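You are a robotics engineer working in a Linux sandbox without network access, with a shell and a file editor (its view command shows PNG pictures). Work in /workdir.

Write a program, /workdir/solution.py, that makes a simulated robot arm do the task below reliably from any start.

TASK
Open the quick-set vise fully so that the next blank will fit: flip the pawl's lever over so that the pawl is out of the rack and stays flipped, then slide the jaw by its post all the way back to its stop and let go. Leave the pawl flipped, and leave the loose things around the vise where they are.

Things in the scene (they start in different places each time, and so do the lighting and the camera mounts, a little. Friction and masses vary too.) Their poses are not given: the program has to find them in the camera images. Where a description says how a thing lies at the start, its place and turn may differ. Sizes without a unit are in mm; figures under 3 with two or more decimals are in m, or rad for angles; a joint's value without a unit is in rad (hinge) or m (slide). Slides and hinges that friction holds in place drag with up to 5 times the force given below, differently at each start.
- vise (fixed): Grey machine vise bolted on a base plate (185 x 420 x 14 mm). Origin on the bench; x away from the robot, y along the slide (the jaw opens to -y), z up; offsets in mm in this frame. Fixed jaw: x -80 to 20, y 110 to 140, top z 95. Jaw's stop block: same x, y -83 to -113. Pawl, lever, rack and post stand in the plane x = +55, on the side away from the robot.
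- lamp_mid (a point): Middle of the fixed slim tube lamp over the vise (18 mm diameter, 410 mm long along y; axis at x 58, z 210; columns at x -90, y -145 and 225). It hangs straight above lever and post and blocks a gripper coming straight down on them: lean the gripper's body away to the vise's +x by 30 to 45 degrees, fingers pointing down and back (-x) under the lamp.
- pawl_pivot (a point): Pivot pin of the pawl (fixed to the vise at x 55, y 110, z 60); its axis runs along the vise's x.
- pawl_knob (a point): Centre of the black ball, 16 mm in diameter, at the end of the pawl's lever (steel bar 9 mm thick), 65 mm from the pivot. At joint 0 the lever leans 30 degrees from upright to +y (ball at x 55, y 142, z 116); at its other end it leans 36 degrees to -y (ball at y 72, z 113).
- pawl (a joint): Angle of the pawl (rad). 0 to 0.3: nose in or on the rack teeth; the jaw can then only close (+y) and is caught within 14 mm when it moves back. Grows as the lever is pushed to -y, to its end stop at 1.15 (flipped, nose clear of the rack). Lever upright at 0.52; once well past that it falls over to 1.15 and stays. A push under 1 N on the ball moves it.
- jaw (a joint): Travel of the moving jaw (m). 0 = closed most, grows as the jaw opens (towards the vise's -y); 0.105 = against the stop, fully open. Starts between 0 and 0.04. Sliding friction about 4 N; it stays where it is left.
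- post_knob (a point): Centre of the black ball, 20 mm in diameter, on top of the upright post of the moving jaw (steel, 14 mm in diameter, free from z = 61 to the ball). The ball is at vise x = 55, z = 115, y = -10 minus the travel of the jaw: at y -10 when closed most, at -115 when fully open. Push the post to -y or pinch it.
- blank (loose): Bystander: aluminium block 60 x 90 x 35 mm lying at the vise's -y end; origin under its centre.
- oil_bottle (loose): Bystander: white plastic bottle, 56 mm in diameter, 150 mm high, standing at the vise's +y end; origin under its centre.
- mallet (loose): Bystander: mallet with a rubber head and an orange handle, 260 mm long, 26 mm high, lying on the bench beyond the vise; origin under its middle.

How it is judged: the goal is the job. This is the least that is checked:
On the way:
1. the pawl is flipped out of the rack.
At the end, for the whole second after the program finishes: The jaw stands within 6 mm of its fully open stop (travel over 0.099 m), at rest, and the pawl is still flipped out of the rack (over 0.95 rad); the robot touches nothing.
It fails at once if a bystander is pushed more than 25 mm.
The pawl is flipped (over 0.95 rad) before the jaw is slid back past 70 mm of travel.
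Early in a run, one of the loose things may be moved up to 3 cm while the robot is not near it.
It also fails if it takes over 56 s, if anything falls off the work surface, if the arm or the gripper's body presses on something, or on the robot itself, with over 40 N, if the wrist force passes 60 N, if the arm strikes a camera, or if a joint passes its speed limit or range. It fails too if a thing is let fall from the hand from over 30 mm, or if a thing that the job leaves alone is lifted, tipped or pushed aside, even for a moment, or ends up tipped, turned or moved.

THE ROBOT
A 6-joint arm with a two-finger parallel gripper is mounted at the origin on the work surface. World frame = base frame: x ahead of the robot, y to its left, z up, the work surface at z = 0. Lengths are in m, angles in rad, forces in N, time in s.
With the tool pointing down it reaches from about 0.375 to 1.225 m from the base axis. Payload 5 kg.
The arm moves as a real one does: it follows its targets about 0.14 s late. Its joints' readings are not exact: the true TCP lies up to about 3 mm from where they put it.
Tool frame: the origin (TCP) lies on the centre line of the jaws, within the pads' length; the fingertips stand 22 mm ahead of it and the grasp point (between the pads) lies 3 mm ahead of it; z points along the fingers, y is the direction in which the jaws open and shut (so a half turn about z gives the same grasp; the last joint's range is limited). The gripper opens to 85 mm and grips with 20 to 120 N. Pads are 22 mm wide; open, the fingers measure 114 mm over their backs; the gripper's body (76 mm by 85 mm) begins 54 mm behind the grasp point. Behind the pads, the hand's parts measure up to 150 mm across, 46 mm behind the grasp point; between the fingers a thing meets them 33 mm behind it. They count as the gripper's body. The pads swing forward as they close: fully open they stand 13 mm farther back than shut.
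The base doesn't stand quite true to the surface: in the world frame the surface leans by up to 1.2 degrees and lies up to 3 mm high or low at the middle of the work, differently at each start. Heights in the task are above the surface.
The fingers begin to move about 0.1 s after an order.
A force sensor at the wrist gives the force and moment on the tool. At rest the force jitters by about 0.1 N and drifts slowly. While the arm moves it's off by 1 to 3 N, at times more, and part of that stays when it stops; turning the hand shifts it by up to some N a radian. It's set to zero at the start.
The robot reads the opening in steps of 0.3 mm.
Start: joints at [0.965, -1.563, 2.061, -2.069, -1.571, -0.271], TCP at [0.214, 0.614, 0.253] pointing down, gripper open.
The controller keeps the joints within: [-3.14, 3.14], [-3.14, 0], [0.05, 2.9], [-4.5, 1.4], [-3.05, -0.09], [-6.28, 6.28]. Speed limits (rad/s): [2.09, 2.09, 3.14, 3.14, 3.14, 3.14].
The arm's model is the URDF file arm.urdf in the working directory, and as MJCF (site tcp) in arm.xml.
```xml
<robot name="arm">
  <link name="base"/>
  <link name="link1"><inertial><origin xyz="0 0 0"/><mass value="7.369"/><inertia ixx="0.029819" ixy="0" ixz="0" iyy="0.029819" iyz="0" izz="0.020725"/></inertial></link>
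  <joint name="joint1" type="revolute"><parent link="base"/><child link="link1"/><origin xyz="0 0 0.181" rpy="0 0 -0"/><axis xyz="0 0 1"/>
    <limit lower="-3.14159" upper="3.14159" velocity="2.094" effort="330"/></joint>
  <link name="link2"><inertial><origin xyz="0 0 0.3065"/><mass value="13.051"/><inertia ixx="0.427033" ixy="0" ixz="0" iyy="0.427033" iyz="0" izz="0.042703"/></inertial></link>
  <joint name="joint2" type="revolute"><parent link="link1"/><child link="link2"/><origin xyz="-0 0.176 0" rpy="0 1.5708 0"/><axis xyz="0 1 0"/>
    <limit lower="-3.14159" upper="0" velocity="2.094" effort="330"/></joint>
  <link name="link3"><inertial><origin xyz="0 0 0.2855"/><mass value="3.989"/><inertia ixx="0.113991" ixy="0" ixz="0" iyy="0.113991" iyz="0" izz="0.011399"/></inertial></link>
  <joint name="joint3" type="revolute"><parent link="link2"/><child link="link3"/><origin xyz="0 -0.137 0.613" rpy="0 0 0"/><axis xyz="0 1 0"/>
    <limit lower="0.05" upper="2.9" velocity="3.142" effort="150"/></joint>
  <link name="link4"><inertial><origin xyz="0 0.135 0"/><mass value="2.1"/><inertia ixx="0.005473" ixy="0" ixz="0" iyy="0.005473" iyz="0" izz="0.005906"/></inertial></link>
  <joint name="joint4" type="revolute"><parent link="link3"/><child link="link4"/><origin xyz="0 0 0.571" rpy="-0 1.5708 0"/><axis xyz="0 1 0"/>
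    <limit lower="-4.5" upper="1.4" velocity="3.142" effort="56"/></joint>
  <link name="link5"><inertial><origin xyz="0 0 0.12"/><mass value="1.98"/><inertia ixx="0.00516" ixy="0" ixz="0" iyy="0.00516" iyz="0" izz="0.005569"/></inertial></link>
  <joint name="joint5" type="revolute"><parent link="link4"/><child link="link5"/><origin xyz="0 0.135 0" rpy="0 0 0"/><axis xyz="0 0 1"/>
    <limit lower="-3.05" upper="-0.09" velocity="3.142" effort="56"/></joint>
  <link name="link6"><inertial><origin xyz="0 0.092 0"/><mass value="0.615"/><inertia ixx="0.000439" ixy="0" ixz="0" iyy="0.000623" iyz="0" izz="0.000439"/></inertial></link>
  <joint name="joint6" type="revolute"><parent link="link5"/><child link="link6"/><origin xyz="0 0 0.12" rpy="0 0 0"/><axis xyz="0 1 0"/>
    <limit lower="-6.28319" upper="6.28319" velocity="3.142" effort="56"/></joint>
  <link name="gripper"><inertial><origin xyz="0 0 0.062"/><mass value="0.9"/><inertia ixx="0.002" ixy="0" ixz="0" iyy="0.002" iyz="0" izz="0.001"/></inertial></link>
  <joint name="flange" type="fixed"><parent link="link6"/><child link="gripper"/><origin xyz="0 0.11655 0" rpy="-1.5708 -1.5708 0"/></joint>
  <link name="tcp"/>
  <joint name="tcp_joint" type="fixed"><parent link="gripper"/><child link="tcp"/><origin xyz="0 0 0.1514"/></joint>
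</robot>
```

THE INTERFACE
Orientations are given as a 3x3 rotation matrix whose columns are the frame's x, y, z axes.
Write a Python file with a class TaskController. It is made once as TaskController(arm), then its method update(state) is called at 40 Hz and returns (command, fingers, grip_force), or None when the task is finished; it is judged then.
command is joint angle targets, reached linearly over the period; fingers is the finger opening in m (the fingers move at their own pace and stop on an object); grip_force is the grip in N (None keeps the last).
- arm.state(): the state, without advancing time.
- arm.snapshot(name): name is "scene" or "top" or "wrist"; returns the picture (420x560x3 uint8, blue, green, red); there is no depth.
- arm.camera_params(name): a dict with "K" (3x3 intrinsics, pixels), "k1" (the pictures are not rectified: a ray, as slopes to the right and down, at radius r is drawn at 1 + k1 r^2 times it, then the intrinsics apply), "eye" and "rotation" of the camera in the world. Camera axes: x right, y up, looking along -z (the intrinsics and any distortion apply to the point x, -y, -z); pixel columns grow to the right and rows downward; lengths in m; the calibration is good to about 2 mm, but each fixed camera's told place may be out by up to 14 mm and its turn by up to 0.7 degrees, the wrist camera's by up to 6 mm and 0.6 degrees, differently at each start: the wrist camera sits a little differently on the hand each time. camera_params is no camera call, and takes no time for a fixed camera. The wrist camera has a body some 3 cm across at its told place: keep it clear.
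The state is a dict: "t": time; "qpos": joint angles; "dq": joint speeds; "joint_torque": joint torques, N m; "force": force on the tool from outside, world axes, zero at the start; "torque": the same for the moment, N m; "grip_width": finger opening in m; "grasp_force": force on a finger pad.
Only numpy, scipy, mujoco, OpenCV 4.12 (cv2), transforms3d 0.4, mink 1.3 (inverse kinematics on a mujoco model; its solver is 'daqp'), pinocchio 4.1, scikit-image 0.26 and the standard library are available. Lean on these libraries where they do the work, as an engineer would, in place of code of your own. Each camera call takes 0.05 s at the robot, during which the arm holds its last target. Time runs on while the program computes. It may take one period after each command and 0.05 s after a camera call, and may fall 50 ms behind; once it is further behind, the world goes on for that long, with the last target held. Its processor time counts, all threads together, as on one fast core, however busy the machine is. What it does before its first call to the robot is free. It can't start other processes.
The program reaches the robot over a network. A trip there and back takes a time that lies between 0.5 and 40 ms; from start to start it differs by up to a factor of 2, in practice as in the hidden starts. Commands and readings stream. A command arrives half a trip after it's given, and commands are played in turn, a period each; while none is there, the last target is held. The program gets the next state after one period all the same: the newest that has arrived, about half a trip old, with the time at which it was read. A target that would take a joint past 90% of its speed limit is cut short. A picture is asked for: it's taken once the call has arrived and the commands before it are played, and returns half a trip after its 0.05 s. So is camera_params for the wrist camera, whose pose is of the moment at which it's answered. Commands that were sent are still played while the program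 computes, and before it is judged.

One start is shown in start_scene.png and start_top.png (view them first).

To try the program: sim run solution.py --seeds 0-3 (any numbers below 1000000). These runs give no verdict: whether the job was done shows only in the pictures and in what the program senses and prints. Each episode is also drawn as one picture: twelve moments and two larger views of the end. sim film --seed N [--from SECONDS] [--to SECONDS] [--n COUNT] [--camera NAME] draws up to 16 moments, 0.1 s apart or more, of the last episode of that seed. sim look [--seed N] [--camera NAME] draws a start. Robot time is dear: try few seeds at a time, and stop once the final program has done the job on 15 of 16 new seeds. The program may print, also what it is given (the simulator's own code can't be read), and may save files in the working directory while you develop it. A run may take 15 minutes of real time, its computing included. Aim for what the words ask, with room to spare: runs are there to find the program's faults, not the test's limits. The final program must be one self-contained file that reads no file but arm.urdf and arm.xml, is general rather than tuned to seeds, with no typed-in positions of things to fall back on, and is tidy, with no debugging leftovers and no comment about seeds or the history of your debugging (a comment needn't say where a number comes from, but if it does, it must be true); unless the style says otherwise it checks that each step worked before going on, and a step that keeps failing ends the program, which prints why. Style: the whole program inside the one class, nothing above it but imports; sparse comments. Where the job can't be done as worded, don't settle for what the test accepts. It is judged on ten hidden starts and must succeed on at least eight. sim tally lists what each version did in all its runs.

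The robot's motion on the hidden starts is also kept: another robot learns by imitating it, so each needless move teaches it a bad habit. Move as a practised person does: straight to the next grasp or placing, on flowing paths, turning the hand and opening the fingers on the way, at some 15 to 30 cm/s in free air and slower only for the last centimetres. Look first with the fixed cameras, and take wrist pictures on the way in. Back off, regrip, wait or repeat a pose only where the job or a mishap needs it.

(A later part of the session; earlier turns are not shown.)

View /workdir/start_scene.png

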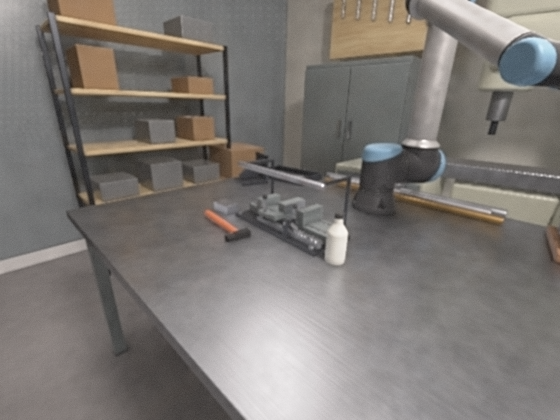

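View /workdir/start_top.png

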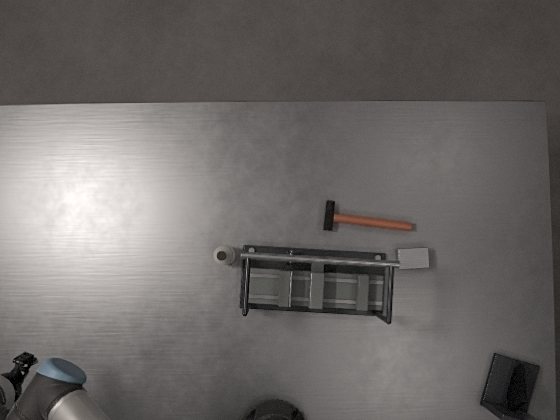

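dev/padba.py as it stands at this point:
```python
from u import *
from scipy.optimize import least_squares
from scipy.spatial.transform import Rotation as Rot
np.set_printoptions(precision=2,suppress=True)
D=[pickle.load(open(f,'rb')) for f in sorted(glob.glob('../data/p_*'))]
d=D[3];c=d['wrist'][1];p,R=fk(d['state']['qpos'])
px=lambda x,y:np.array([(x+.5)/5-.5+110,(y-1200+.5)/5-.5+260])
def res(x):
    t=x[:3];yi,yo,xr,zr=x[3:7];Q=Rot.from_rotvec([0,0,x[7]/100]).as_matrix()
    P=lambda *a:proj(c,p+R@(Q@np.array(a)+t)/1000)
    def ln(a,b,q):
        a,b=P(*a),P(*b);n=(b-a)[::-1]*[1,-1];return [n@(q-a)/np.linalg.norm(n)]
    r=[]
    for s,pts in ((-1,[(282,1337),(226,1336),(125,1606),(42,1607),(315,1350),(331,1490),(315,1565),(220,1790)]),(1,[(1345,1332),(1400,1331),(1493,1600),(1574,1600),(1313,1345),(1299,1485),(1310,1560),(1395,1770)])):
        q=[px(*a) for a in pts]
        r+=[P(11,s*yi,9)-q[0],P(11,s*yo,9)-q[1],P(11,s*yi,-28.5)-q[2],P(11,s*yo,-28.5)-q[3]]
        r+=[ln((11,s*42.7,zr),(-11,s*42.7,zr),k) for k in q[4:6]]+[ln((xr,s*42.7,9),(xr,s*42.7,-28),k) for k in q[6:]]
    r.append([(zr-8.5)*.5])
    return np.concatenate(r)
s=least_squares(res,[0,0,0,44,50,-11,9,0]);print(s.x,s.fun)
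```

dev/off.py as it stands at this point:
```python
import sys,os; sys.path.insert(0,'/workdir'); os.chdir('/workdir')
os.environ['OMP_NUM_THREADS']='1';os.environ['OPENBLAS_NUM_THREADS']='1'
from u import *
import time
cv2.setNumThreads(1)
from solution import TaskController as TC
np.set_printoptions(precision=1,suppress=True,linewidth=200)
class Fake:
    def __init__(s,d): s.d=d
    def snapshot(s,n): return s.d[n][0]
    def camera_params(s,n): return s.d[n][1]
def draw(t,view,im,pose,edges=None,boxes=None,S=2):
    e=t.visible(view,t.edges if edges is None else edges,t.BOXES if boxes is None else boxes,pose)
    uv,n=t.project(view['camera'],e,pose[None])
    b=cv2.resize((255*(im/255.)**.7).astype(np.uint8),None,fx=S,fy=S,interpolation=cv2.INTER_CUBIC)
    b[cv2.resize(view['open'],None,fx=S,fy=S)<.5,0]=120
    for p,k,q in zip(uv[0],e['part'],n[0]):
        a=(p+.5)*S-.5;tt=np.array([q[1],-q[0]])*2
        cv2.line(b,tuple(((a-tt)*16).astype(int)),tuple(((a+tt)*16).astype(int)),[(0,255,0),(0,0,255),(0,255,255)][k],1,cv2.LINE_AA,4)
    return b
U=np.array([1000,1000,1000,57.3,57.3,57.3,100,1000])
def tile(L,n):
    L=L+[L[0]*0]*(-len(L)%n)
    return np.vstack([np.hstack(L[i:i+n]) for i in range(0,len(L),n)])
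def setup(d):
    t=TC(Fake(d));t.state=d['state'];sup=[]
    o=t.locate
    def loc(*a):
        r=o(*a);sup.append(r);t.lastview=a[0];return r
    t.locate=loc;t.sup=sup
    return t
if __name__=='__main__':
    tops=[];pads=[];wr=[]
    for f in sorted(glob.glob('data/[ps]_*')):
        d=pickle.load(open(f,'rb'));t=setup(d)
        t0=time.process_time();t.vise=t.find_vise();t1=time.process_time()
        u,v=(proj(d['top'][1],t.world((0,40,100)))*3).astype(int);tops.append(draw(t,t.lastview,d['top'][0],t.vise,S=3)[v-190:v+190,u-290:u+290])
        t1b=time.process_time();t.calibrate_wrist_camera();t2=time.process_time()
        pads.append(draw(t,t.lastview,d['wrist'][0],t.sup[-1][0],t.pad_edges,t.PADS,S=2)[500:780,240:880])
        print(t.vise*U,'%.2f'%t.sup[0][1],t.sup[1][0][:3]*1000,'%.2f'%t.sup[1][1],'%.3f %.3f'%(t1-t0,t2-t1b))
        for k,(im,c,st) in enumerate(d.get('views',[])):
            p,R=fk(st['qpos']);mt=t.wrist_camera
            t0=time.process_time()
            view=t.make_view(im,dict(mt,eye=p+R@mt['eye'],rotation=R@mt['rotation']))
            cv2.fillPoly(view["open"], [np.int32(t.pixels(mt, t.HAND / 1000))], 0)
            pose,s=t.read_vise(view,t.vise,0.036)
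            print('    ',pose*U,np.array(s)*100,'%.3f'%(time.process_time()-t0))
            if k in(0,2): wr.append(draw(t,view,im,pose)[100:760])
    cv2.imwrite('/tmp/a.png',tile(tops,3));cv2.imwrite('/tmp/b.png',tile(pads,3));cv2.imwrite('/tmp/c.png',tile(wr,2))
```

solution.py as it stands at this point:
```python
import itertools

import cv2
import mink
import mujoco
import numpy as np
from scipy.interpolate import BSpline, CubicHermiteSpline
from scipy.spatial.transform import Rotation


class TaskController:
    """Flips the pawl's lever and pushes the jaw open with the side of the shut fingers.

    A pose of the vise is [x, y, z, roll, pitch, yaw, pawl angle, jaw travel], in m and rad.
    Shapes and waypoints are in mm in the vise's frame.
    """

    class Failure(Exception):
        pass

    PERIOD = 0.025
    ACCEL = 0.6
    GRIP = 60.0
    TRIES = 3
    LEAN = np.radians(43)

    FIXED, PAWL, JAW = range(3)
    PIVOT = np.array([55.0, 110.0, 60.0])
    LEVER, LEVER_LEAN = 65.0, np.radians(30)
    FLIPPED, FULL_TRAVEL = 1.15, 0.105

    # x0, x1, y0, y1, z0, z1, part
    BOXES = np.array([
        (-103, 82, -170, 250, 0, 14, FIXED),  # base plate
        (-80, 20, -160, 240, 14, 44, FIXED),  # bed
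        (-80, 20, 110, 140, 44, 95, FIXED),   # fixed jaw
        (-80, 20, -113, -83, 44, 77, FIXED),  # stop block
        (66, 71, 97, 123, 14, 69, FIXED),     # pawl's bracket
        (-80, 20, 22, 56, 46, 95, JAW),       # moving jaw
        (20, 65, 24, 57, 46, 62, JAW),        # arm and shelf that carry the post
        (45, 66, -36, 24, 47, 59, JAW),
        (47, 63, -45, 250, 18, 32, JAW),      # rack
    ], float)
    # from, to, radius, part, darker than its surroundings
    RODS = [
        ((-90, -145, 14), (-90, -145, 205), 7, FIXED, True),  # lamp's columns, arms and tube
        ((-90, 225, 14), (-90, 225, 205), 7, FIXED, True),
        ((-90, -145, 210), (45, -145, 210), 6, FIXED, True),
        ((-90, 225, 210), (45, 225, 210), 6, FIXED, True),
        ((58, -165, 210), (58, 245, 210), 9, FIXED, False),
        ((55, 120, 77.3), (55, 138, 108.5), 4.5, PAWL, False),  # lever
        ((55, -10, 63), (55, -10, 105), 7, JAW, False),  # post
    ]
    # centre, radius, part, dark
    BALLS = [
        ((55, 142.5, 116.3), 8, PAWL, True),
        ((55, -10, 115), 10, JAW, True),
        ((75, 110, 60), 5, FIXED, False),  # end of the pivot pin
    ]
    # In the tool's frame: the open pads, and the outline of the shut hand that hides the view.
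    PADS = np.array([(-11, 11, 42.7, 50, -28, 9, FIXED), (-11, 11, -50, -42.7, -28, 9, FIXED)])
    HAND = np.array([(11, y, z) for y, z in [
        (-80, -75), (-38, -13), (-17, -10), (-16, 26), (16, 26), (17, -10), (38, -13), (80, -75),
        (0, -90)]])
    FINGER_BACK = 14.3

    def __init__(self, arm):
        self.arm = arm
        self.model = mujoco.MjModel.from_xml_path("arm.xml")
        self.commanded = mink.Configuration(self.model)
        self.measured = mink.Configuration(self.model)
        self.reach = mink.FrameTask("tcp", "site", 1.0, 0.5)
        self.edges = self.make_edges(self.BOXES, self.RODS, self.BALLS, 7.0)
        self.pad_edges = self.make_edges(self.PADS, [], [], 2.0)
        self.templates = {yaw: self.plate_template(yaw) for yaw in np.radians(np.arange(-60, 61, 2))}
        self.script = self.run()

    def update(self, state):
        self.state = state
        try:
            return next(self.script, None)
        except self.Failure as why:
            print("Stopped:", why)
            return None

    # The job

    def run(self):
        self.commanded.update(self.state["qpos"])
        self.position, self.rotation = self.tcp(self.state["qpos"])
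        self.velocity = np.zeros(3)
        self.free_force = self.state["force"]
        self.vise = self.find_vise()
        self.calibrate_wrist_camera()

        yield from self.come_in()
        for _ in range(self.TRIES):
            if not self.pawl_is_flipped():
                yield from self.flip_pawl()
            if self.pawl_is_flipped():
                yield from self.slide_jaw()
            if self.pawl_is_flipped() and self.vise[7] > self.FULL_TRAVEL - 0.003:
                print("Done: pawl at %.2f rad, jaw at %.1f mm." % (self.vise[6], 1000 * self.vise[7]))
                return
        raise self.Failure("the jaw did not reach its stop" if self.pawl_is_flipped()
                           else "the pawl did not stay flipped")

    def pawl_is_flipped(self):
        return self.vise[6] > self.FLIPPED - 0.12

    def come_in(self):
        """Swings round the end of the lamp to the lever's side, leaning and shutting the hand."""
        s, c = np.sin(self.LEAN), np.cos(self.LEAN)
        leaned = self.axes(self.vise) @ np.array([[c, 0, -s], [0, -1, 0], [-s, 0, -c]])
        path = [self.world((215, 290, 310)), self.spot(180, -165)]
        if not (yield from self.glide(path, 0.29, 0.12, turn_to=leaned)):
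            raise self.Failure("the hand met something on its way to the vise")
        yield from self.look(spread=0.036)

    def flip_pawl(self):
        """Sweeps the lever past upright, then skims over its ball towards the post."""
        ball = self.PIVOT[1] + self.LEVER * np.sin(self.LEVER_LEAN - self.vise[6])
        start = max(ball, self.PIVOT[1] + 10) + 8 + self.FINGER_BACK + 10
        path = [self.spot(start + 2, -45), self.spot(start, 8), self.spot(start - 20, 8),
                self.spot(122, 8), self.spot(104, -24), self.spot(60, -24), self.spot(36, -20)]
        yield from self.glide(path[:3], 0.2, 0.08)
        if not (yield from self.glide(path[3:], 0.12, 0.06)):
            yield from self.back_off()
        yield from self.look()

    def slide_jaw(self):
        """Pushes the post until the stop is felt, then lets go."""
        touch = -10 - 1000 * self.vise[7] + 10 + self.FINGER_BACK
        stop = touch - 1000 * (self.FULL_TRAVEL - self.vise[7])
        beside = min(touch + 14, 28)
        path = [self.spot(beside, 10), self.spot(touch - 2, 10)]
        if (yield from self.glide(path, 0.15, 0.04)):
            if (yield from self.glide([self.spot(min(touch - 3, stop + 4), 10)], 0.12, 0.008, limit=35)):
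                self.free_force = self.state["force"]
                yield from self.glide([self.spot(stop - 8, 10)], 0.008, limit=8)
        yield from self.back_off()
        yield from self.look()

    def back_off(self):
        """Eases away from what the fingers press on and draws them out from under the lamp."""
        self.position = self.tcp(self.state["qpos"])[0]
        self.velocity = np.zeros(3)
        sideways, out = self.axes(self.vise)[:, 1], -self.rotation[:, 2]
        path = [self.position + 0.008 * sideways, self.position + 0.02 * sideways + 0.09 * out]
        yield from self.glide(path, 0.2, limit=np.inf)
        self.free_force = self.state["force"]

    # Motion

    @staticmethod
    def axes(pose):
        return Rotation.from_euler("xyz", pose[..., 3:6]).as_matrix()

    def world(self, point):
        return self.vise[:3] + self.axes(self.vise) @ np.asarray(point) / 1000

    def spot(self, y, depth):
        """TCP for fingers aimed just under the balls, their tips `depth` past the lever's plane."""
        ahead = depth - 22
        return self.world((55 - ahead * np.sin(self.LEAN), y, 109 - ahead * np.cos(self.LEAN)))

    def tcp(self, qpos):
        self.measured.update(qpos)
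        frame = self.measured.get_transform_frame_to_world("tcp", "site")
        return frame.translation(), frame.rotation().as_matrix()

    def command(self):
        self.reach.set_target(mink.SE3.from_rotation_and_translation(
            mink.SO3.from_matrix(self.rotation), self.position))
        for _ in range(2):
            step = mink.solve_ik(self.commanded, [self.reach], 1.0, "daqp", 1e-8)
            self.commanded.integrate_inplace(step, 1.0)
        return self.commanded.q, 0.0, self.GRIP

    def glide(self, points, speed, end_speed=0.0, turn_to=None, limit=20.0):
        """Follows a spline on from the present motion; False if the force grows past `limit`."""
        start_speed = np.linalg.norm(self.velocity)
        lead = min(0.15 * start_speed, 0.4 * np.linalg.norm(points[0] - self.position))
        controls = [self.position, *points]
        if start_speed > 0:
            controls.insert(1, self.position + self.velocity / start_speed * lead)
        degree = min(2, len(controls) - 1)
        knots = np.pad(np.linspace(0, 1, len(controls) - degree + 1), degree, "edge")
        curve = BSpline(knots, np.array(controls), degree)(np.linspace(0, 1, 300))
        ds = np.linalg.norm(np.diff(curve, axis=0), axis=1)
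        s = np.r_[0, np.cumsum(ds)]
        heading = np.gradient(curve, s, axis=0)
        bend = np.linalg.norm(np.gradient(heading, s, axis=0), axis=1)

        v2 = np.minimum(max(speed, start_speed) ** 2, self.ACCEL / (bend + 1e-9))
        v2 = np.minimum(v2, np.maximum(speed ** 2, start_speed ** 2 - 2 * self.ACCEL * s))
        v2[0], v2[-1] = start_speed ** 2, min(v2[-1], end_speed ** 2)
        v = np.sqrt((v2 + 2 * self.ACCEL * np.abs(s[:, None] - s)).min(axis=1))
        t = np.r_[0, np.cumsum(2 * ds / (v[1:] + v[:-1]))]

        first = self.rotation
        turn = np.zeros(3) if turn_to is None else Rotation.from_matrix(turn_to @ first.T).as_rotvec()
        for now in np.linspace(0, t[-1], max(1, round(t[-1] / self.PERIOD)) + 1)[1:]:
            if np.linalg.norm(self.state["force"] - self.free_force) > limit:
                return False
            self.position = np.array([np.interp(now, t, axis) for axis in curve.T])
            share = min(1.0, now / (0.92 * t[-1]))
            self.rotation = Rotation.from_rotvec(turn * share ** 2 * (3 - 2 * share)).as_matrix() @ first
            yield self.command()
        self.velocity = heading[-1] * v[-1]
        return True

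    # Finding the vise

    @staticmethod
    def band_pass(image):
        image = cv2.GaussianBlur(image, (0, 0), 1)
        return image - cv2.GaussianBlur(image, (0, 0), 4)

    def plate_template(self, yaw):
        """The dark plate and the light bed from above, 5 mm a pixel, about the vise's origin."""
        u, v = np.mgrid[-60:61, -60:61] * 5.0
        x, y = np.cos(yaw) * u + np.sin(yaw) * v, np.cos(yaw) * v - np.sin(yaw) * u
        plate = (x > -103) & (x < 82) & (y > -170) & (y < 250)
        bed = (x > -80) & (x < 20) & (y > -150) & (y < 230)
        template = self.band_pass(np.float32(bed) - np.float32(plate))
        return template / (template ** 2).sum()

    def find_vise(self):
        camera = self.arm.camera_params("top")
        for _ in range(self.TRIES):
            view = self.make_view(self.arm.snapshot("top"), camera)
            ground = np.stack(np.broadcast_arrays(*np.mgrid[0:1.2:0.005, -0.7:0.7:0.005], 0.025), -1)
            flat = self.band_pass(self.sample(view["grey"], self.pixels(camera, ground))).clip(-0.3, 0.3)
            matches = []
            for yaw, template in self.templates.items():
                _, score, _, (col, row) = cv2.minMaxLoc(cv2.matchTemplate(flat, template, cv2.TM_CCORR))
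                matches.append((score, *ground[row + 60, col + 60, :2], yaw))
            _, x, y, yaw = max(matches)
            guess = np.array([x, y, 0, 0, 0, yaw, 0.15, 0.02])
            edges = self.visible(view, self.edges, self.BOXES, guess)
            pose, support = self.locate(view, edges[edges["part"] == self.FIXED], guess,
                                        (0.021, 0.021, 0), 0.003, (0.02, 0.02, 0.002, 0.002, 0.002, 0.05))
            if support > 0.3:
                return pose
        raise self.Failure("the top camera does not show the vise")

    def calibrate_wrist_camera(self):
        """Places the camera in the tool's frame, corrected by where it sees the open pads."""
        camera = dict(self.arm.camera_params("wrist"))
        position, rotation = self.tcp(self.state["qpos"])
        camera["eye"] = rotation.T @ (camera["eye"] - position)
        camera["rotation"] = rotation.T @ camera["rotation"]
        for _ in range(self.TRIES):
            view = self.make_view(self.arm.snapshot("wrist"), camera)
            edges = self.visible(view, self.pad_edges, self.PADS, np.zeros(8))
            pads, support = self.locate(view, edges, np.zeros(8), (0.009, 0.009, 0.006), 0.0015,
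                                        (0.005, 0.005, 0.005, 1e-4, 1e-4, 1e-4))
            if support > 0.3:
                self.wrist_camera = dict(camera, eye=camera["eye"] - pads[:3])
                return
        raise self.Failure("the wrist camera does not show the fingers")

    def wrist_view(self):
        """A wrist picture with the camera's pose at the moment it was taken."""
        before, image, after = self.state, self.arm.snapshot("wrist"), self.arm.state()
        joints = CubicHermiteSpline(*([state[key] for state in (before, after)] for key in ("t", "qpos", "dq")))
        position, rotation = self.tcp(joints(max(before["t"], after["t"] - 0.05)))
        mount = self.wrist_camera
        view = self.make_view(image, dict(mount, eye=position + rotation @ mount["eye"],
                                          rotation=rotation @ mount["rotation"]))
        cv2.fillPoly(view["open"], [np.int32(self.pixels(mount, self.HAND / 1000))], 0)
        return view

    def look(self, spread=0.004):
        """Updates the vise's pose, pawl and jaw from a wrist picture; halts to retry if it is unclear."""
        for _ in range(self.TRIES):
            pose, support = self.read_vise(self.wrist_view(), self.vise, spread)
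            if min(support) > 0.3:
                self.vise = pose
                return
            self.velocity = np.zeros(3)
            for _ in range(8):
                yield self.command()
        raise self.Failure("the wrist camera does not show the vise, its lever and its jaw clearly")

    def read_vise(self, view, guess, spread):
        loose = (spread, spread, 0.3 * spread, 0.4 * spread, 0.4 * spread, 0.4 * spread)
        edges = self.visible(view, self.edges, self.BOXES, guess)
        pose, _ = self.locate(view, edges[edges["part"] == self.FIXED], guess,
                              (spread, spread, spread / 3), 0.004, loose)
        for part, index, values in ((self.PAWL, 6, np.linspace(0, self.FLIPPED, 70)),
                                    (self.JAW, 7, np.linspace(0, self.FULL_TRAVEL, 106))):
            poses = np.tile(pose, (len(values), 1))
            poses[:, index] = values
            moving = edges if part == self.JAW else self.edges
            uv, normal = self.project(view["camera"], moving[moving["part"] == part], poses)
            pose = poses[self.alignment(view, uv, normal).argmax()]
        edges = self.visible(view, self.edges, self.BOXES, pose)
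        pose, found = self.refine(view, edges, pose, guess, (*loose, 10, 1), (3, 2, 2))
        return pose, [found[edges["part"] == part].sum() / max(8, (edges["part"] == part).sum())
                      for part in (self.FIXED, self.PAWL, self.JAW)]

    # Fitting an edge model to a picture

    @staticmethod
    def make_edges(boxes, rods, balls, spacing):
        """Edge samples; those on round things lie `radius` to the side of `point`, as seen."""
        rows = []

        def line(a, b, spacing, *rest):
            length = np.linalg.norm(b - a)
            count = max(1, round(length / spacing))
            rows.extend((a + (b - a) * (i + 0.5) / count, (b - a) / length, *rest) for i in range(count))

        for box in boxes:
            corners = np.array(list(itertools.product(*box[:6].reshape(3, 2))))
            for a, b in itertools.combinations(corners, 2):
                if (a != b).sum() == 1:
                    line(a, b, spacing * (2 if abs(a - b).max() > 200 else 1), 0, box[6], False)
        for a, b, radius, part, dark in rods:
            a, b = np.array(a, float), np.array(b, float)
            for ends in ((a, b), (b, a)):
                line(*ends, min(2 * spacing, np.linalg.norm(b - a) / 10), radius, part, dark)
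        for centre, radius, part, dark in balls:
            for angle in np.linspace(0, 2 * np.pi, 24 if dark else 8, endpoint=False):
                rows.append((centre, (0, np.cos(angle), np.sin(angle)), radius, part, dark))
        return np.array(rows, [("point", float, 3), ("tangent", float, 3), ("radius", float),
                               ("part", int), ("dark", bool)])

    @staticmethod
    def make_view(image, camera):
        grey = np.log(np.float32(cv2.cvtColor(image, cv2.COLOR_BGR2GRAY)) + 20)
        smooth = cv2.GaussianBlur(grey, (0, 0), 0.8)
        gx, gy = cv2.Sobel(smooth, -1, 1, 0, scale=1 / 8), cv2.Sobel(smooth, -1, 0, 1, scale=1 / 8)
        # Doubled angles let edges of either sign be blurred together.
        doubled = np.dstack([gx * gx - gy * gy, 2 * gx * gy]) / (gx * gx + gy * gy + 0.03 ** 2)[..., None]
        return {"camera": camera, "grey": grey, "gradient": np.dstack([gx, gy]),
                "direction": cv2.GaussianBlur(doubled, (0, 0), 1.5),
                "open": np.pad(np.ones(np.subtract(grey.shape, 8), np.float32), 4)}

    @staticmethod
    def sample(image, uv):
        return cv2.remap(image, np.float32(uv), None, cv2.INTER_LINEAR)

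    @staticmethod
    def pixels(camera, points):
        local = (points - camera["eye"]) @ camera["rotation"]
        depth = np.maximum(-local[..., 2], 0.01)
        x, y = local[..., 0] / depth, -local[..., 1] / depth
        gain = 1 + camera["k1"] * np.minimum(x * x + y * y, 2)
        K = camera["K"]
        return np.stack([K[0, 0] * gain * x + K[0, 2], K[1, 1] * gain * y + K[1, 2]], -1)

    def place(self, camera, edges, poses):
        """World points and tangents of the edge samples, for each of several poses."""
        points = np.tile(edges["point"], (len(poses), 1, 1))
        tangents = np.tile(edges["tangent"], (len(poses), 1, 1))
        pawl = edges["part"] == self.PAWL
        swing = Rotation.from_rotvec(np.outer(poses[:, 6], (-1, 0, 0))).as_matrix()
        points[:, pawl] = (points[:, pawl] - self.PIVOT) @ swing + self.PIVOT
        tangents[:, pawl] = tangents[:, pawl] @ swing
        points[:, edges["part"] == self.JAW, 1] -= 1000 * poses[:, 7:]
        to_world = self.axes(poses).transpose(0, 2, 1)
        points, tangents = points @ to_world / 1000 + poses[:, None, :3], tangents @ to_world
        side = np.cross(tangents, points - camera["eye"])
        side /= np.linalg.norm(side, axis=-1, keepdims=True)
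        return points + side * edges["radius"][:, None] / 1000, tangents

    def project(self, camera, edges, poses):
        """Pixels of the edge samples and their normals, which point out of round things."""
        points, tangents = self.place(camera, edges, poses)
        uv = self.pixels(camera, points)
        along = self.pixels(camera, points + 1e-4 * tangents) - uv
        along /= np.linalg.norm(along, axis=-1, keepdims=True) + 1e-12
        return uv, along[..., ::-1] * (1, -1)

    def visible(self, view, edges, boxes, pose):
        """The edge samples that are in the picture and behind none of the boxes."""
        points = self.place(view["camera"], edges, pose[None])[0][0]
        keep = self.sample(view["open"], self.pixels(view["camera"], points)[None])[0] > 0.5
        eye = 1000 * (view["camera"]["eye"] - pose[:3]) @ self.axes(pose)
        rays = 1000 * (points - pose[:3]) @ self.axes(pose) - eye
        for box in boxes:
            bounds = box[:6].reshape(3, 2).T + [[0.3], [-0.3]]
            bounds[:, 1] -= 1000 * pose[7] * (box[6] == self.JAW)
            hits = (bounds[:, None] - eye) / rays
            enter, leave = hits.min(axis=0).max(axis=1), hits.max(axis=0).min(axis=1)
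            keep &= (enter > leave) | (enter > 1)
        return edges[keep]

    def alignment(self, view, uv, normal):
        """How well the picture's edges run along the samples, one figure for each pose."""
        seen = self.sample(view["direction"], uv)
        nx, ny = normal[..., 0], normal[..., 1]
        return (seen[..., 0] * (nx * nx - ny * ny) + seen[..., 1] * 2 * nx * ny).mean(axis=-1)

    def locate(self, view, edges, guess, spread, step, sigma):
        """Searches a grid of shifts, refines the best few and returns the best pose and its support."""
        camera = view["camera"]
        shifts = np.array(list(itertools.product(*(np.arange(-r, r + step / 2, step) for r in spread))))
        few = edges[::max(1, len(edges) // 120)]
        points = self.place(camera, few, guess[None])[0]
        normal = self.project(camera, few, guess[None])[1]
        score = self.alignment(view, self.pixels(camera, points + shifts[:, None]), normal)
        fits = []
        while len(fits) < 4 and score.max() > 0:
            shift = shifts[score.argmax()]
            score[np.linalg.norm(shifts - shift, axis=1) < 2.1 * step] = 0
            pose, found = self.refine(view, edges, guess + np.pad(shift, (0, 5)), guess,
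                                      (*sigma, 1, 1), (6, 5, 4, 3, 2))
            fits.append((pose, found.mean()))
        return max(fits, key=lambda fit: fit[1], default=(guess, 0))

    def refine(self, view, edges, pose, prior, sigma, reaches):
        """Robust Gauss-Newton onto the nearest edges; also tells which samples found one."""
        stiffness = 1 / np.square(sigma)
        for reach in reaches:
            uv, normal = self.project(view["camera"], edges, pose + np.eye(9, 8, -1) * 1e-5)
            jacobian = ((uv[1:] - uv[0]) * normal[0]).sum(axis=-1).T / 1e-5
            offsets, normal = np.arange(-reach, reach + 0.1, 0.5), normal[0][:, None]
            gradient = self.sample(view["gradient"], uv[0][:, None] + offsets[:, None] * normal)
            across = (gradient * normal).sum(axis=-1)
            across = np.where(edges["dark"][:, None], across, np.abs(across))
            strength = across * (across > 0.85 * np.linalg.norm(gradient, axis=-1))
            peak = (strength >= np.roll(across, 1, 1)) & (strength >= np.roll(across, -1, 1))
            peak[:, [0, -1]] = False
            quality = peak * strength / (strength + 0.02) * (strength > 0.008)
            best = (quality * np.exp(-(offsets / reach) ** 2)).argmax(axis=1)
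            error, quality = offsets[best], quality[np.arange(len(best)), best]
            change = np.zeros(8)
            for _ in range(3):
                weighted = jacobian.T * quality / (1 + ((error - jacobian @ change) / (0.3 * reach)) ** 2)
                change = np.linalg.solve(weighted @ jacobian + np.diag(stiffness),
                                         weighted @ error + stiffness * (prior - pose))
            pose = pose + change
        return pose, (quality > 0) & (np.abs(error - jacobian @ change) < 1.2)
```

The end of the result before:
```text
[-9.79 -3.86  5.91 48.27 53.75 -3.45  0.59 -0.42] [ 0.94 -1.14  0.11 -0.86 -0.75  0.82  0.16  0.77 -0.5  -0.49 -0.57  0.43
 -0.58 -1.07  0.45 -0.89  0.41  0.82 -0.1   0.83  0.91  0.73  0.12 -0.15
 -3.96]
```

```bash
cd /workdir/dev; sed -i 's/r.append(\[(zr-8.5)\*.5\])/r.append([(yi-44.2)*10])/' padba.py; python3 padba.py; sed -i 's/P(11,s\*yi,-28.5)/P(11,s*(yi+x[9]),x[8])/; s/P(11,s\*yo,-28.5)/P(11,s*(yo+x[9]),x[8])/; s/(xr,s\*42.7,-28)/(xr,s*(42.7+x[9]),-28)/; s/\[0,0,0,44,50,-11,9,0\]/[0,0,0,44,50,-11,9,0,-28,0]/; s/(yi-44.2)\*10/(yi-44.2)*10,(x[8]+28.5)*.3,(zr-9)*.5/' padba.py; python3 padba.py
```

```text
[-4.33 -3.79 -1.55 44.38 50.1  -8.91  7.2  -0.36] [ 3.51 -3.38  1.4  -3.1   0.02  2.31 -1.08  2.28 -0.02 -0.01 -0.73  0.25
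 -3.31 -3.17 -1.   -2.99 -0.78  2.45  0.71  2.48  0.04 -0.08 -0.05 -0.36
  1.83]
[ -3.28  -3.78  -5.78  44.22  49.32 -10.09  11.2   -0.35 -24.46   0.14] [ 0.63 -0.38 -0.4  -0.11 -0.53  0.04  0.22 -0.02  0.12  0.13 -0.88  0.32
 -0.63 -0.17  0.6   0.01 -0.19  0.2  -0.55  0.22 -0.18 -0.29  0.03 -0.49
  0.19  1.21  1.1 ]
```

```bash
cd /workdir/dev; sed -i 's/(yi-44.2)\*10,(x\[8\]+28.5)\*.3,(zr-9)\*.5/(zr-9)*10/' padba.py; python3 padba.py
```

```text
[ -4.77  -3.8   -3.34  45.2   50.34  -8.58   9.    -0.37 -25.05   0.09] [ 0.4  -0.28 -0.49 -0.01 -0.59  0.02  0.36 -0.04 -0.02 -0.01 -0.8   0.33
 -0.33 -0.11  0.75  0.07 -0.03  0.13 -0.6   0.15  0.07 -0.06  0.04 -0.41
 -0.  ]
```

```bash
cd /workdir; python3 - <<'E'
s=open('solution.py').read()
def rep(a,b):
    global s
    assert s.count(a)==1,a
    s=s.replace(a,b)
rep('''    # In the tool's frame: the open pads, and the outline of the shut hand that hides the view.
    PADS = np.array([(-11, 11, 42.7, 50, -28, 9, FIXED), (-11, 11, -50, -42.7, -28, 9, FIXED)])
''','''    # In the tool's frame: edges of one open pad, and the outline of the shut hand in the wrist view.
    PAD = np.array([
        ((11, 45.2, 8), (11, 45.2, -24)), ((11, 50.3, 8), (11, 50.3, -24)),
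        ((11, 43.3, 9), (11, 50, 9)), ((11, 45.5, -25), (11, 50, -25)),
        ((10, 42.7, 9), (-6, 42.7, 9)), ((-8.6, 42.7, 5), (-8.6, 42.7, -20))])
''')
rep('''        self.pad_edges = self.make_edges(self.PADS, [], [], 2.0)
''','''        pads = [(*(ends * (1, side, 1)), 0, self.FIXED, False) for ends in self.PAD for side in (1, -1)]
        self.pad_edges = self.make_edges([], pads, [], 2.0)
''')
rep('''            edges = self.visible(view, self.pad_edges, self.PADS, np.zeros(8))
            pads, support = self.locate(view, edges, np.zeros(8), (0.009, 0.009, 0.006), 0.0015,
                                        (0.005, 0.005, 0.005, 1e-4, 1e-4, 1e-4))
            if support > 0.3:
                self.wrist_camera = dict(camera, eye=camera["eye"] - pads[:3])
''','''            pads, support = self.locate(view, self.pad_edges, np.zeros(8), (0.009, 0.009, 0.009), 0.0015,
                                        (0.005, 0.005, 0.005, 1e-4, 1e-4, 0.005))
            if support > 0.4:
                undo = self.axes(pads).T
                self.wrist_camera = dict(camera, eye=undo @ (camera["eye"] - pads[:3]),
                                         rotation=undo @ camera["rotation"])
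''')
rep('''            for ends in ((a, b), (b, a)):
''','''            for ends in ((a, b), (b, a)) if radius else ((a, b),):
''')
rep('''        fits = []
        while len(fits) < 4 and score.max() > 0:''','''        fits, worthwhile = [], max(0, 0.7 * score.max())
        while len(fits) < 4 and score.max() > worthwhile:''')
rep('''        self.arm = arm
''','''        cv2.setNumThreads(1)
        self.arm = arm
''')
rep("def visible(self, view, edges, boxes, pose):",'def visible(self, view, pose):')
rep('''        points = self.place(view["camera"], edges, pose[None])[0][0]
        keep''','''        points = self.place(view["camera"], self.edges, pose[None])[0][0]
        keep''')
rep('''        for box in boxes:
            bounds''','''        for box in self.BOXES:
            bounds''')
rep("return edges[keep]","return self.edges[keep]")
s=s.replace("self.visible(view, self.edges, self.BOXES, ","self.visible(view, ")
rep("max(8, (edges","max(30, (edges")
rep("if min(support) > 0.3:","if min(support) > 0.35:")
open('solution.py','w').write(s)
s=open('dev/off.py').read()
rep("e=t.visible(view,t.edges if edges is None else edges,t.BOXES if boxes is None else boxes,pose)","e=t.visible(view,pose) if edges is None else edges")
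rep("t.pad_edges,t.PADS","t.pad_edges,None")
rep("t.sup[1][0][:3]*1000","(t.sup[1][0]*U)[[0,1,2,5]]")
open('dev/off.py','w').write(s)
E
cd dev; python3 off.py
cat > clear.py <<'E'
from off import *
d=pickle.load(open(sorted(glob.glob('data/p_*'))[0],'rb'))
def seg(P,a,b):
    a,b=np.array(a,float),np.array(b,float);u=np.clip((P-a)@(b-a)/((b-a)@(b-a)),0,1);return np.linalg.norm(P-a-u[:,None]*(b-a),axis=1)
H=np.array([(x,y,z) for x in(-11,11) for y in(-15,15) for z in(22,0,-20)]+[(x,y,z) for x in(-20,20) for y in(-65,0,65) for z in(-43,-70)]+[(x,y,z) for x in(-38,38) for y in(-42,0,42) for z in np.arange(-51,-260,-10)]+[(97,0,-121),(82,0,-106)])
for x,y,yaw in itertools.product((.42,.64),(-.17,.12),(-32,0,32)) if (itertools:=__import__('itertools')) else 0:
    t=setup(d);t.commanded.update(d['state']['qpos']);t.position,t.rotation=t.tcp(d['state']['qpos']);t.velocity=np.zeros(3);t.free_force=np.zeros(3)
    t.vise=np.array([x,y,0,0,0,np.radians(yaw),.1,.02]);t.look=lambda **k:iter(())
    Q=[];cl=[];P=[]
    for q,_,_ in t.come_in():
        Q.append(q.copy());p,R=fk(q);W=(H@R.T+1000*(p-t.vise[:3]))@t.axes(t.vise);P.append(p)
        cl.append((min((seg(W,r[0],r[1])-r[2]).min() for r in t.RODS[:5]),W[:,2].min()))
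    Q=np.array(Q);P=np.array(P)
    print(x,y,yaw,'T',len(Q)/40,'clear',np.min(cl,0),'dq',np.abs(np.diff(Q,axis=0)).max(0)*40,'len %.2f/%.2f'%(np.linalg.norm(np.diff(P,axis=0),axis=1).sum(),np.linalg.norm(P[-1]-P[0])),'zmax %.3f'%P[:,2].max(),Q[-1])
E
python3 clear.py
```

View /tmp/b.png

```text
[461.8 -80.5  -2.5  -0.   -0.2   4.5  15.   20. ] 0.78 [-6.8  1.1 -2.2  0.4] 0.77 0.111 0.046
[450.5 -14.8   0.1   0.   -0.1 -11.3  15.   20. ] 0.69 [-1.6  0.5 -5.1  0.1] 0.88 0.112 0.039
[588.9  59.3  -0.5   0.    0.1   3.3  15.   20. ] 0.65 [-1.3  0.2  2.2 -0.5] 0.94 0.105 0.049
[552.2  10.9   2.6  -0.1   0.1   7.9  15.   20. ] 0.70 [-4.6 -3.8 -3.7 -0.2] 0.97 0.109 0.048
[550.8 -50.5  -0.5   0.    0.    4.3  15.   20. ] 0.70 [1.9 1.6 0.4 0.1] 0.86 0.099 0.044
[ 534.6 -142.8    1.2   -0.     0.1  -26.8   15.    20. ] 0.64 [-2.2  2.  -6.8 -0.2] 0.94 0.110 0.030
[450.5 -14.8   0.1   0.   -0.1 -11.3  15.   20. ] 0.69 [-1.6  0.5 -5.1  0.1] 0.88 0.114 0.043
     [447.8   0.6  -5.8   0.4  -0.7 -12.   17.9  10.7] [67.4 81.8 73.7] 0.078
     [446.6   0.2  -6.6   0.4  -0.4 -11.9  19.4  11.9] [66.8 62.2 60.2] 0.053
     [448.8   0.6  -6.1   0.2  -0.3 -11.6  21.2  11.7] [62.6 72.7 60.3] 0.045
     [449.9   0.7  -7.1   0.5  -0.7 -11.9 105.6  11.5] [68.9 23.3 52.8] 0.049
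[ 534.6 -142.8    1.2   -0.     0.1  -26.8   15.    20. ] 0.64 [-2.2  2.  -6.8 -0.2] 0.94 0.097 0.033
     [ 533.2 -130.     3.6   -0.5    0.8  -27.3   18.     1.4] [68.3 75.  59.8] 0.065
     [ 533.4 -130.8    3.7   -0.6    0.9  -27.1   18.8    1.2] [65.1 77.4 56.2] 0.064
     [ 533.9 -129.1    2.1   -0.1    1.2  -27.3   20.9    2.1] [54.4 63.6 55.5] 0.050
     [ 537.  -130.2    3.5    0.4    1.   -27.5  107.1    3.2] [71.2  6.7 60.3] 0.060
[552.2  10.9   2.6  -0.1   0.1   7.9  15.   20. ] 0.70 [-4.6 -3.8 -3.7 -0.2] 0.97 0.104 0.051
     [556.6  -6.9   1.2  -0.4   0.9   7.3  16.2   5. ] [66.9 75.  64.8] 0.074
     [556.3  -7.3   0.7  -0.4   1.1   7.4  17.2   5.5] [61.2 79.5 66.7] 0.061
     [558.3  -6.9   0.6  -0.3   1.1   7.3  17.8   4.8] [64.9 68.2 57. ] 0.063
     [559.8  -5.3   0.1  -0.7   1.    7.9  21.6   7.8] [53.  23.3 52.8] 0.078
0.42 -0.17 -32 T 3.425 clear [ 46.2 222.2] dq [0.6 0.3 0.3 0.4 0.2 0.3] len 0.88/0.86 zmax 0.280 [-0.5 -1.2  1.6 -1.2 -1.5  0.1]
0.42 -0.17 0 T 2.85 clear [ 89.7 222.2] dq [0.5 0.2 0.2 0.5 0.2 0.2] len 0.73/0.72 zmax 0.280 [-0.2 -1.3  1.8 -1.3 -1.7 -0.2]
0.42 -0.17 32 T 2.4 clear [ 96.1 222.2] dq [0.5 0.2 0.1 0.6 0.3 0.3] len 0.60/0.60 zmax 0.280 [ 0.  -1.5  2.  -1.4 -1.9 -0.4]
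0.42 0.12 -32 T 2.7 clear [ 35.7 222.2] dq [0.6 0.2 0.3 0.5 0.2 0.5] len 0.67/0.63 zmax 0.280 [-0.1 -1.2  1.7 -1.3 -1.3  0.3]
0.42 0.12 0 T 2.175 clear [ 70.5 222.2] dq [0.5 0.3 0.4 0.7 0.2 0.4] len 0.53/0.50 zmax 0.280 [ 0.2 -1.2  1.6 -1.2 -1.5  0.1]
0.42 0.12 32 T 1.625 clear [ 96.1 222.2] dq [0.5 0.3 0.4 0.9 0.2 0.2] len 0.38/0.36 zmax 0.280 [ 0.4 -1.3  1.7 -1.3 -1.7 -0.1]
0.64 -0.17 -32 T 3.9 clear [ 34.4 222.2] dq [0.5 0.4 0.5 0.4 0.1 0.3] len 1.02/0.99 zmax 0.280 [-0.4 -0.8  1.1 -1.  -1.4  0.1]
0.64 -0.17 0 T 3.35 clear [ 73.3 222.2] dq [0.5 0.3 0.4 0.4 0.2 0.2] len 0.88/0.86 zmax 0.280 [-0.2 -1.   1.2 -1.1 -1.7 -0.1]
0.64 -0.17 32 T 2.85 clear [ 96.1 222.2] dq [0.5 0.3 0.3 0.5 0.2 0.2] len 0.73/0.72 zmax 0.280 [ 0.  -1.2  1.6 -1.3 -1.9 -0.4]
0.64 0.12 -32 T 3.325 clear [ 34.8 222.2] dq [0.5 0.3 0.5 0.4 0.2 0.4] len 0.84/0.81 zmax 0.280 [-0.1 -0.9  1.1 -1.1 -1.3  0.4]
0.64 0.12 0 T 2.825 clear [ 50.6 222.2] dq [0.4 0.4 0.5 0.6 0.1 0.3] len 0.71/0.68 zmax 0.280 [ 0.1 -0.9  1.1 -1.1 -1.5  0.1]
0.64 0.12 32 T 2.275 clear [ 94.2 222.2] dq [0.4 0.4 0.5 0.7 0.2 0.2] len 0.56/0.54 zmax 0.280 [ 0.3 -1.   1.3 -1.2 -1.7 -0.2]
```

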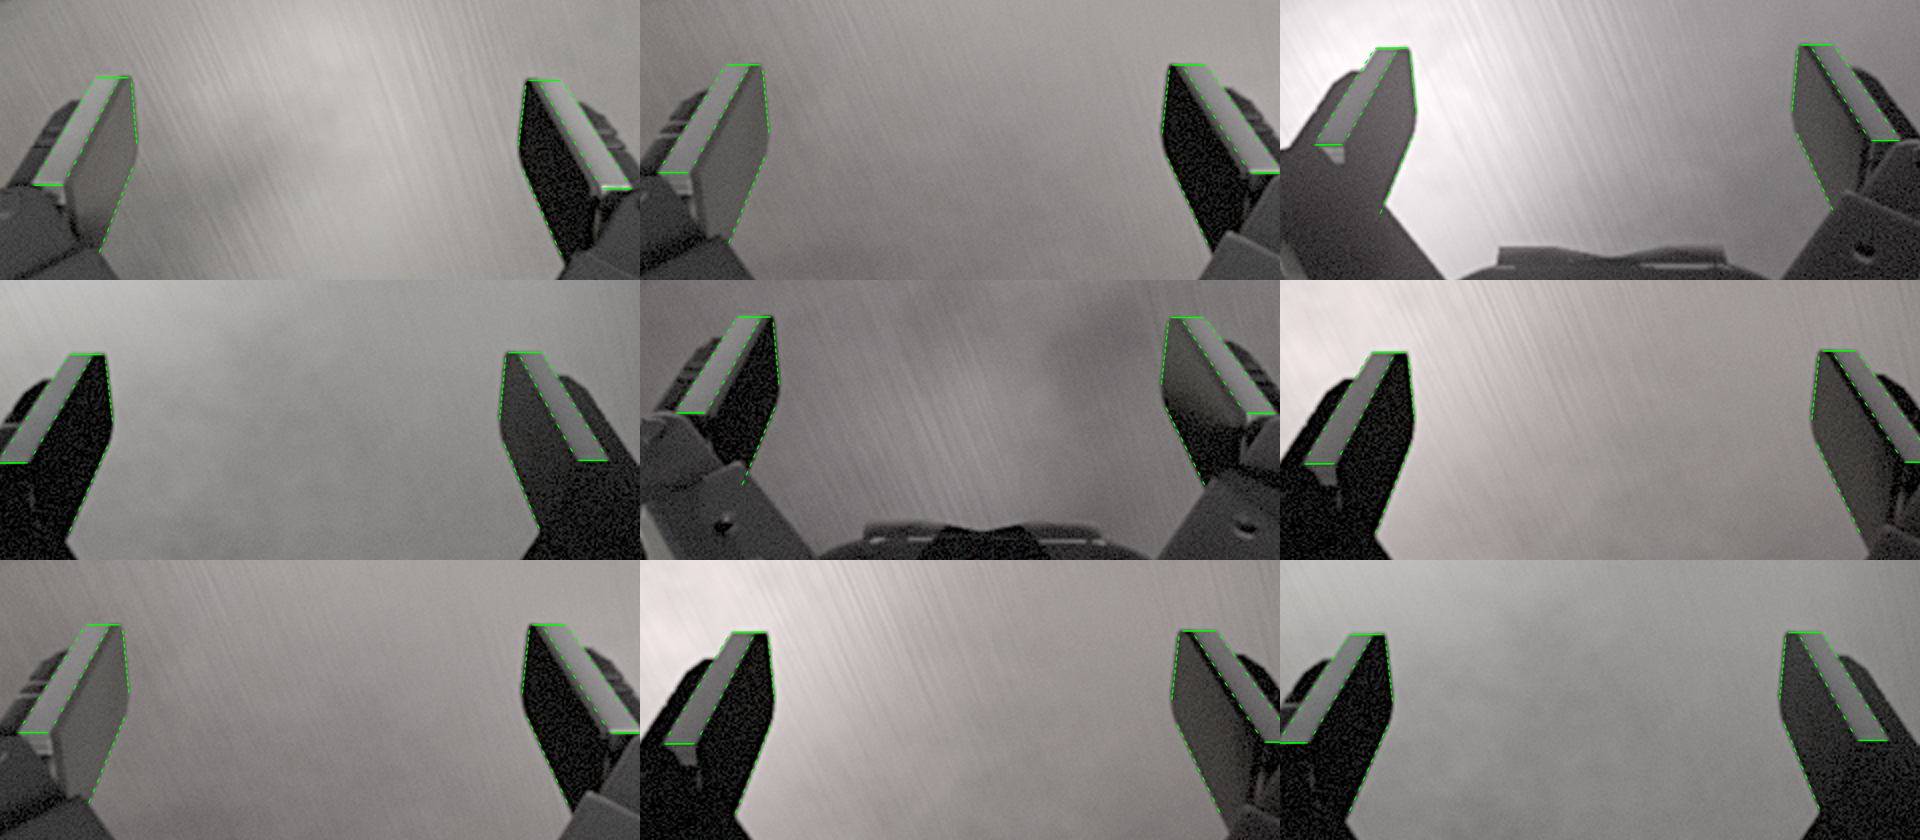

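```bash
cd /workdir; sed -i 's/self.world((215, 290, 310))/self.world((230, 310, 330))/' solution.py; (cd dev; python3 clear.py | cut -c1-60)
cat > dev/mk.sh <<'E'
cd /workdir; cp solution.py dev/logged.py; cat >> dev/logged.py <<'F'

import pickle, time
Base = TaskController
class Rec:
    def __init__(s, arm, d): s.a, s.d = arm, d
    def state(s): st = s.a.state(); s.d['after'].append(st); return st
    def snapshot(s, n):
        im = s.a.snapshot(n); s.d['pics'].append((n, im)); return im
    def camera_params(s, n): c = s.a.camera_params(n); s.d['cam'][n] = c; return c
class TaskController(Base):
    def __init__(s, arm):
        s.d = dict(pics=[], cam={}, after=[], log=[], looks=[]); super().__init__(Rec(arm, s.d))
    def read_vise(s, view, guess, spread):
        r = super().read_vise(view, guess, spread)
        s.d['looks'].append(dict(cam=view['camera'], guess=guess, spread=spread, r=r, before=s.state, after=s.d['after'][-1], im=s.d['pics'][-1][1]))
        print('look t=%.2f' % s.state['t'], (r[0]*[1000,1000,1000,57.3,57.3,57.3,1,1000]).round(2).tolist(), np.round(r[1],2))
        return r
    def update(s, st):
        r = super().update(st)
        s.d['log'].append((st, s.position.copy(), s.vise.copy()))
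        if r is None:
            s.d['mount'] = s.wrist_camera
            pickle.dump(s.d, open('/workdir/data/r_%.3f.pkl' % time.time(), 'wb'))
        return r
F
E
bash dev/mk.sh; sim run dev/logged.py --seeds 1
```

```text
0.42 -0.17 -32 T 3.45 clear [ 61.1 222.2] dq [0.6 0.3 0.3 0.
0.42 -0.17 0 T 2.9 clear [ 96.1 222.2] dq [0.5 0.2 0.2 0.5 0
0.42 -0.17 32 T 2.425 clear [ 96.1 222.2] dq [0.5 0.2 0.1 0.
0.42 0.12 -32 T 2.775 clear [ 47.8 222.2] dq [0.5 0.2 0.3 0.
0.42 0.12 0 T 2.225 clear [ 86.1 222.2] dq [0.5 0.3 0.4 0.7 
0.42 0.12 32 T 1.65 clear [ 96.1 222.2] dq [0.4 0.3 0.4 0.9 
0.64 -0.17 -32 T 3.95 clear [ 46.4 222.2] dq [0.5 0.4 0.5 0.
0.64 -0.17 0 T 3.375 clear [ 86.8 222.2] dq [0.5 0.3 0.4 0.4
0.64 -0.17 32 T 2.875 clear [ 96.1 222.2] dq [0.5 0.3 0.3 0.
0.64 0.12 -32 T 3.375 clear [ 44.7 222.2] dq [0.5 0.3 0.5 0.
0.64 0.12 0 T 2.875 clear [ 66.3 222.2] dq [0.4 0.4 0.6 0.6 
0.64 0.12 32 T 2.3 clear [ 96.1 222.2] dq [0.4 0.4 0.5 0.7 0
seed 1: ran (9.92 s, 0.14 s of it while the program computed)
  peaks (forces smoothed over 0.04 s; joint_speed as a share of its limit): {'wrist_N': 26.05, 'joint_speed': 0.22}
  printed:
    look t=2.85 [556.0, -8.05, 0.18, -0.44, 1.03, 7.36, 0.17, 5.19] [0.65 0.82 0.67]
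    look t=5.23 [559.35, -7.35, 0.57, -0.36, 1.01, 7.34, 1.15, 4.6] [0.61 0.69 0.53]
    look t=8.53 [560.12, -6.05, -0.2, -0.35, 0.98, 7.39, 1.15, 104.79] [0.59 0.59 0.53]
    Done: pawl at 1.15 rad, jaw at 104.8 mm.
seed 1 drawn, picture: /workdir/pics/film_10_1.png
1 run
```

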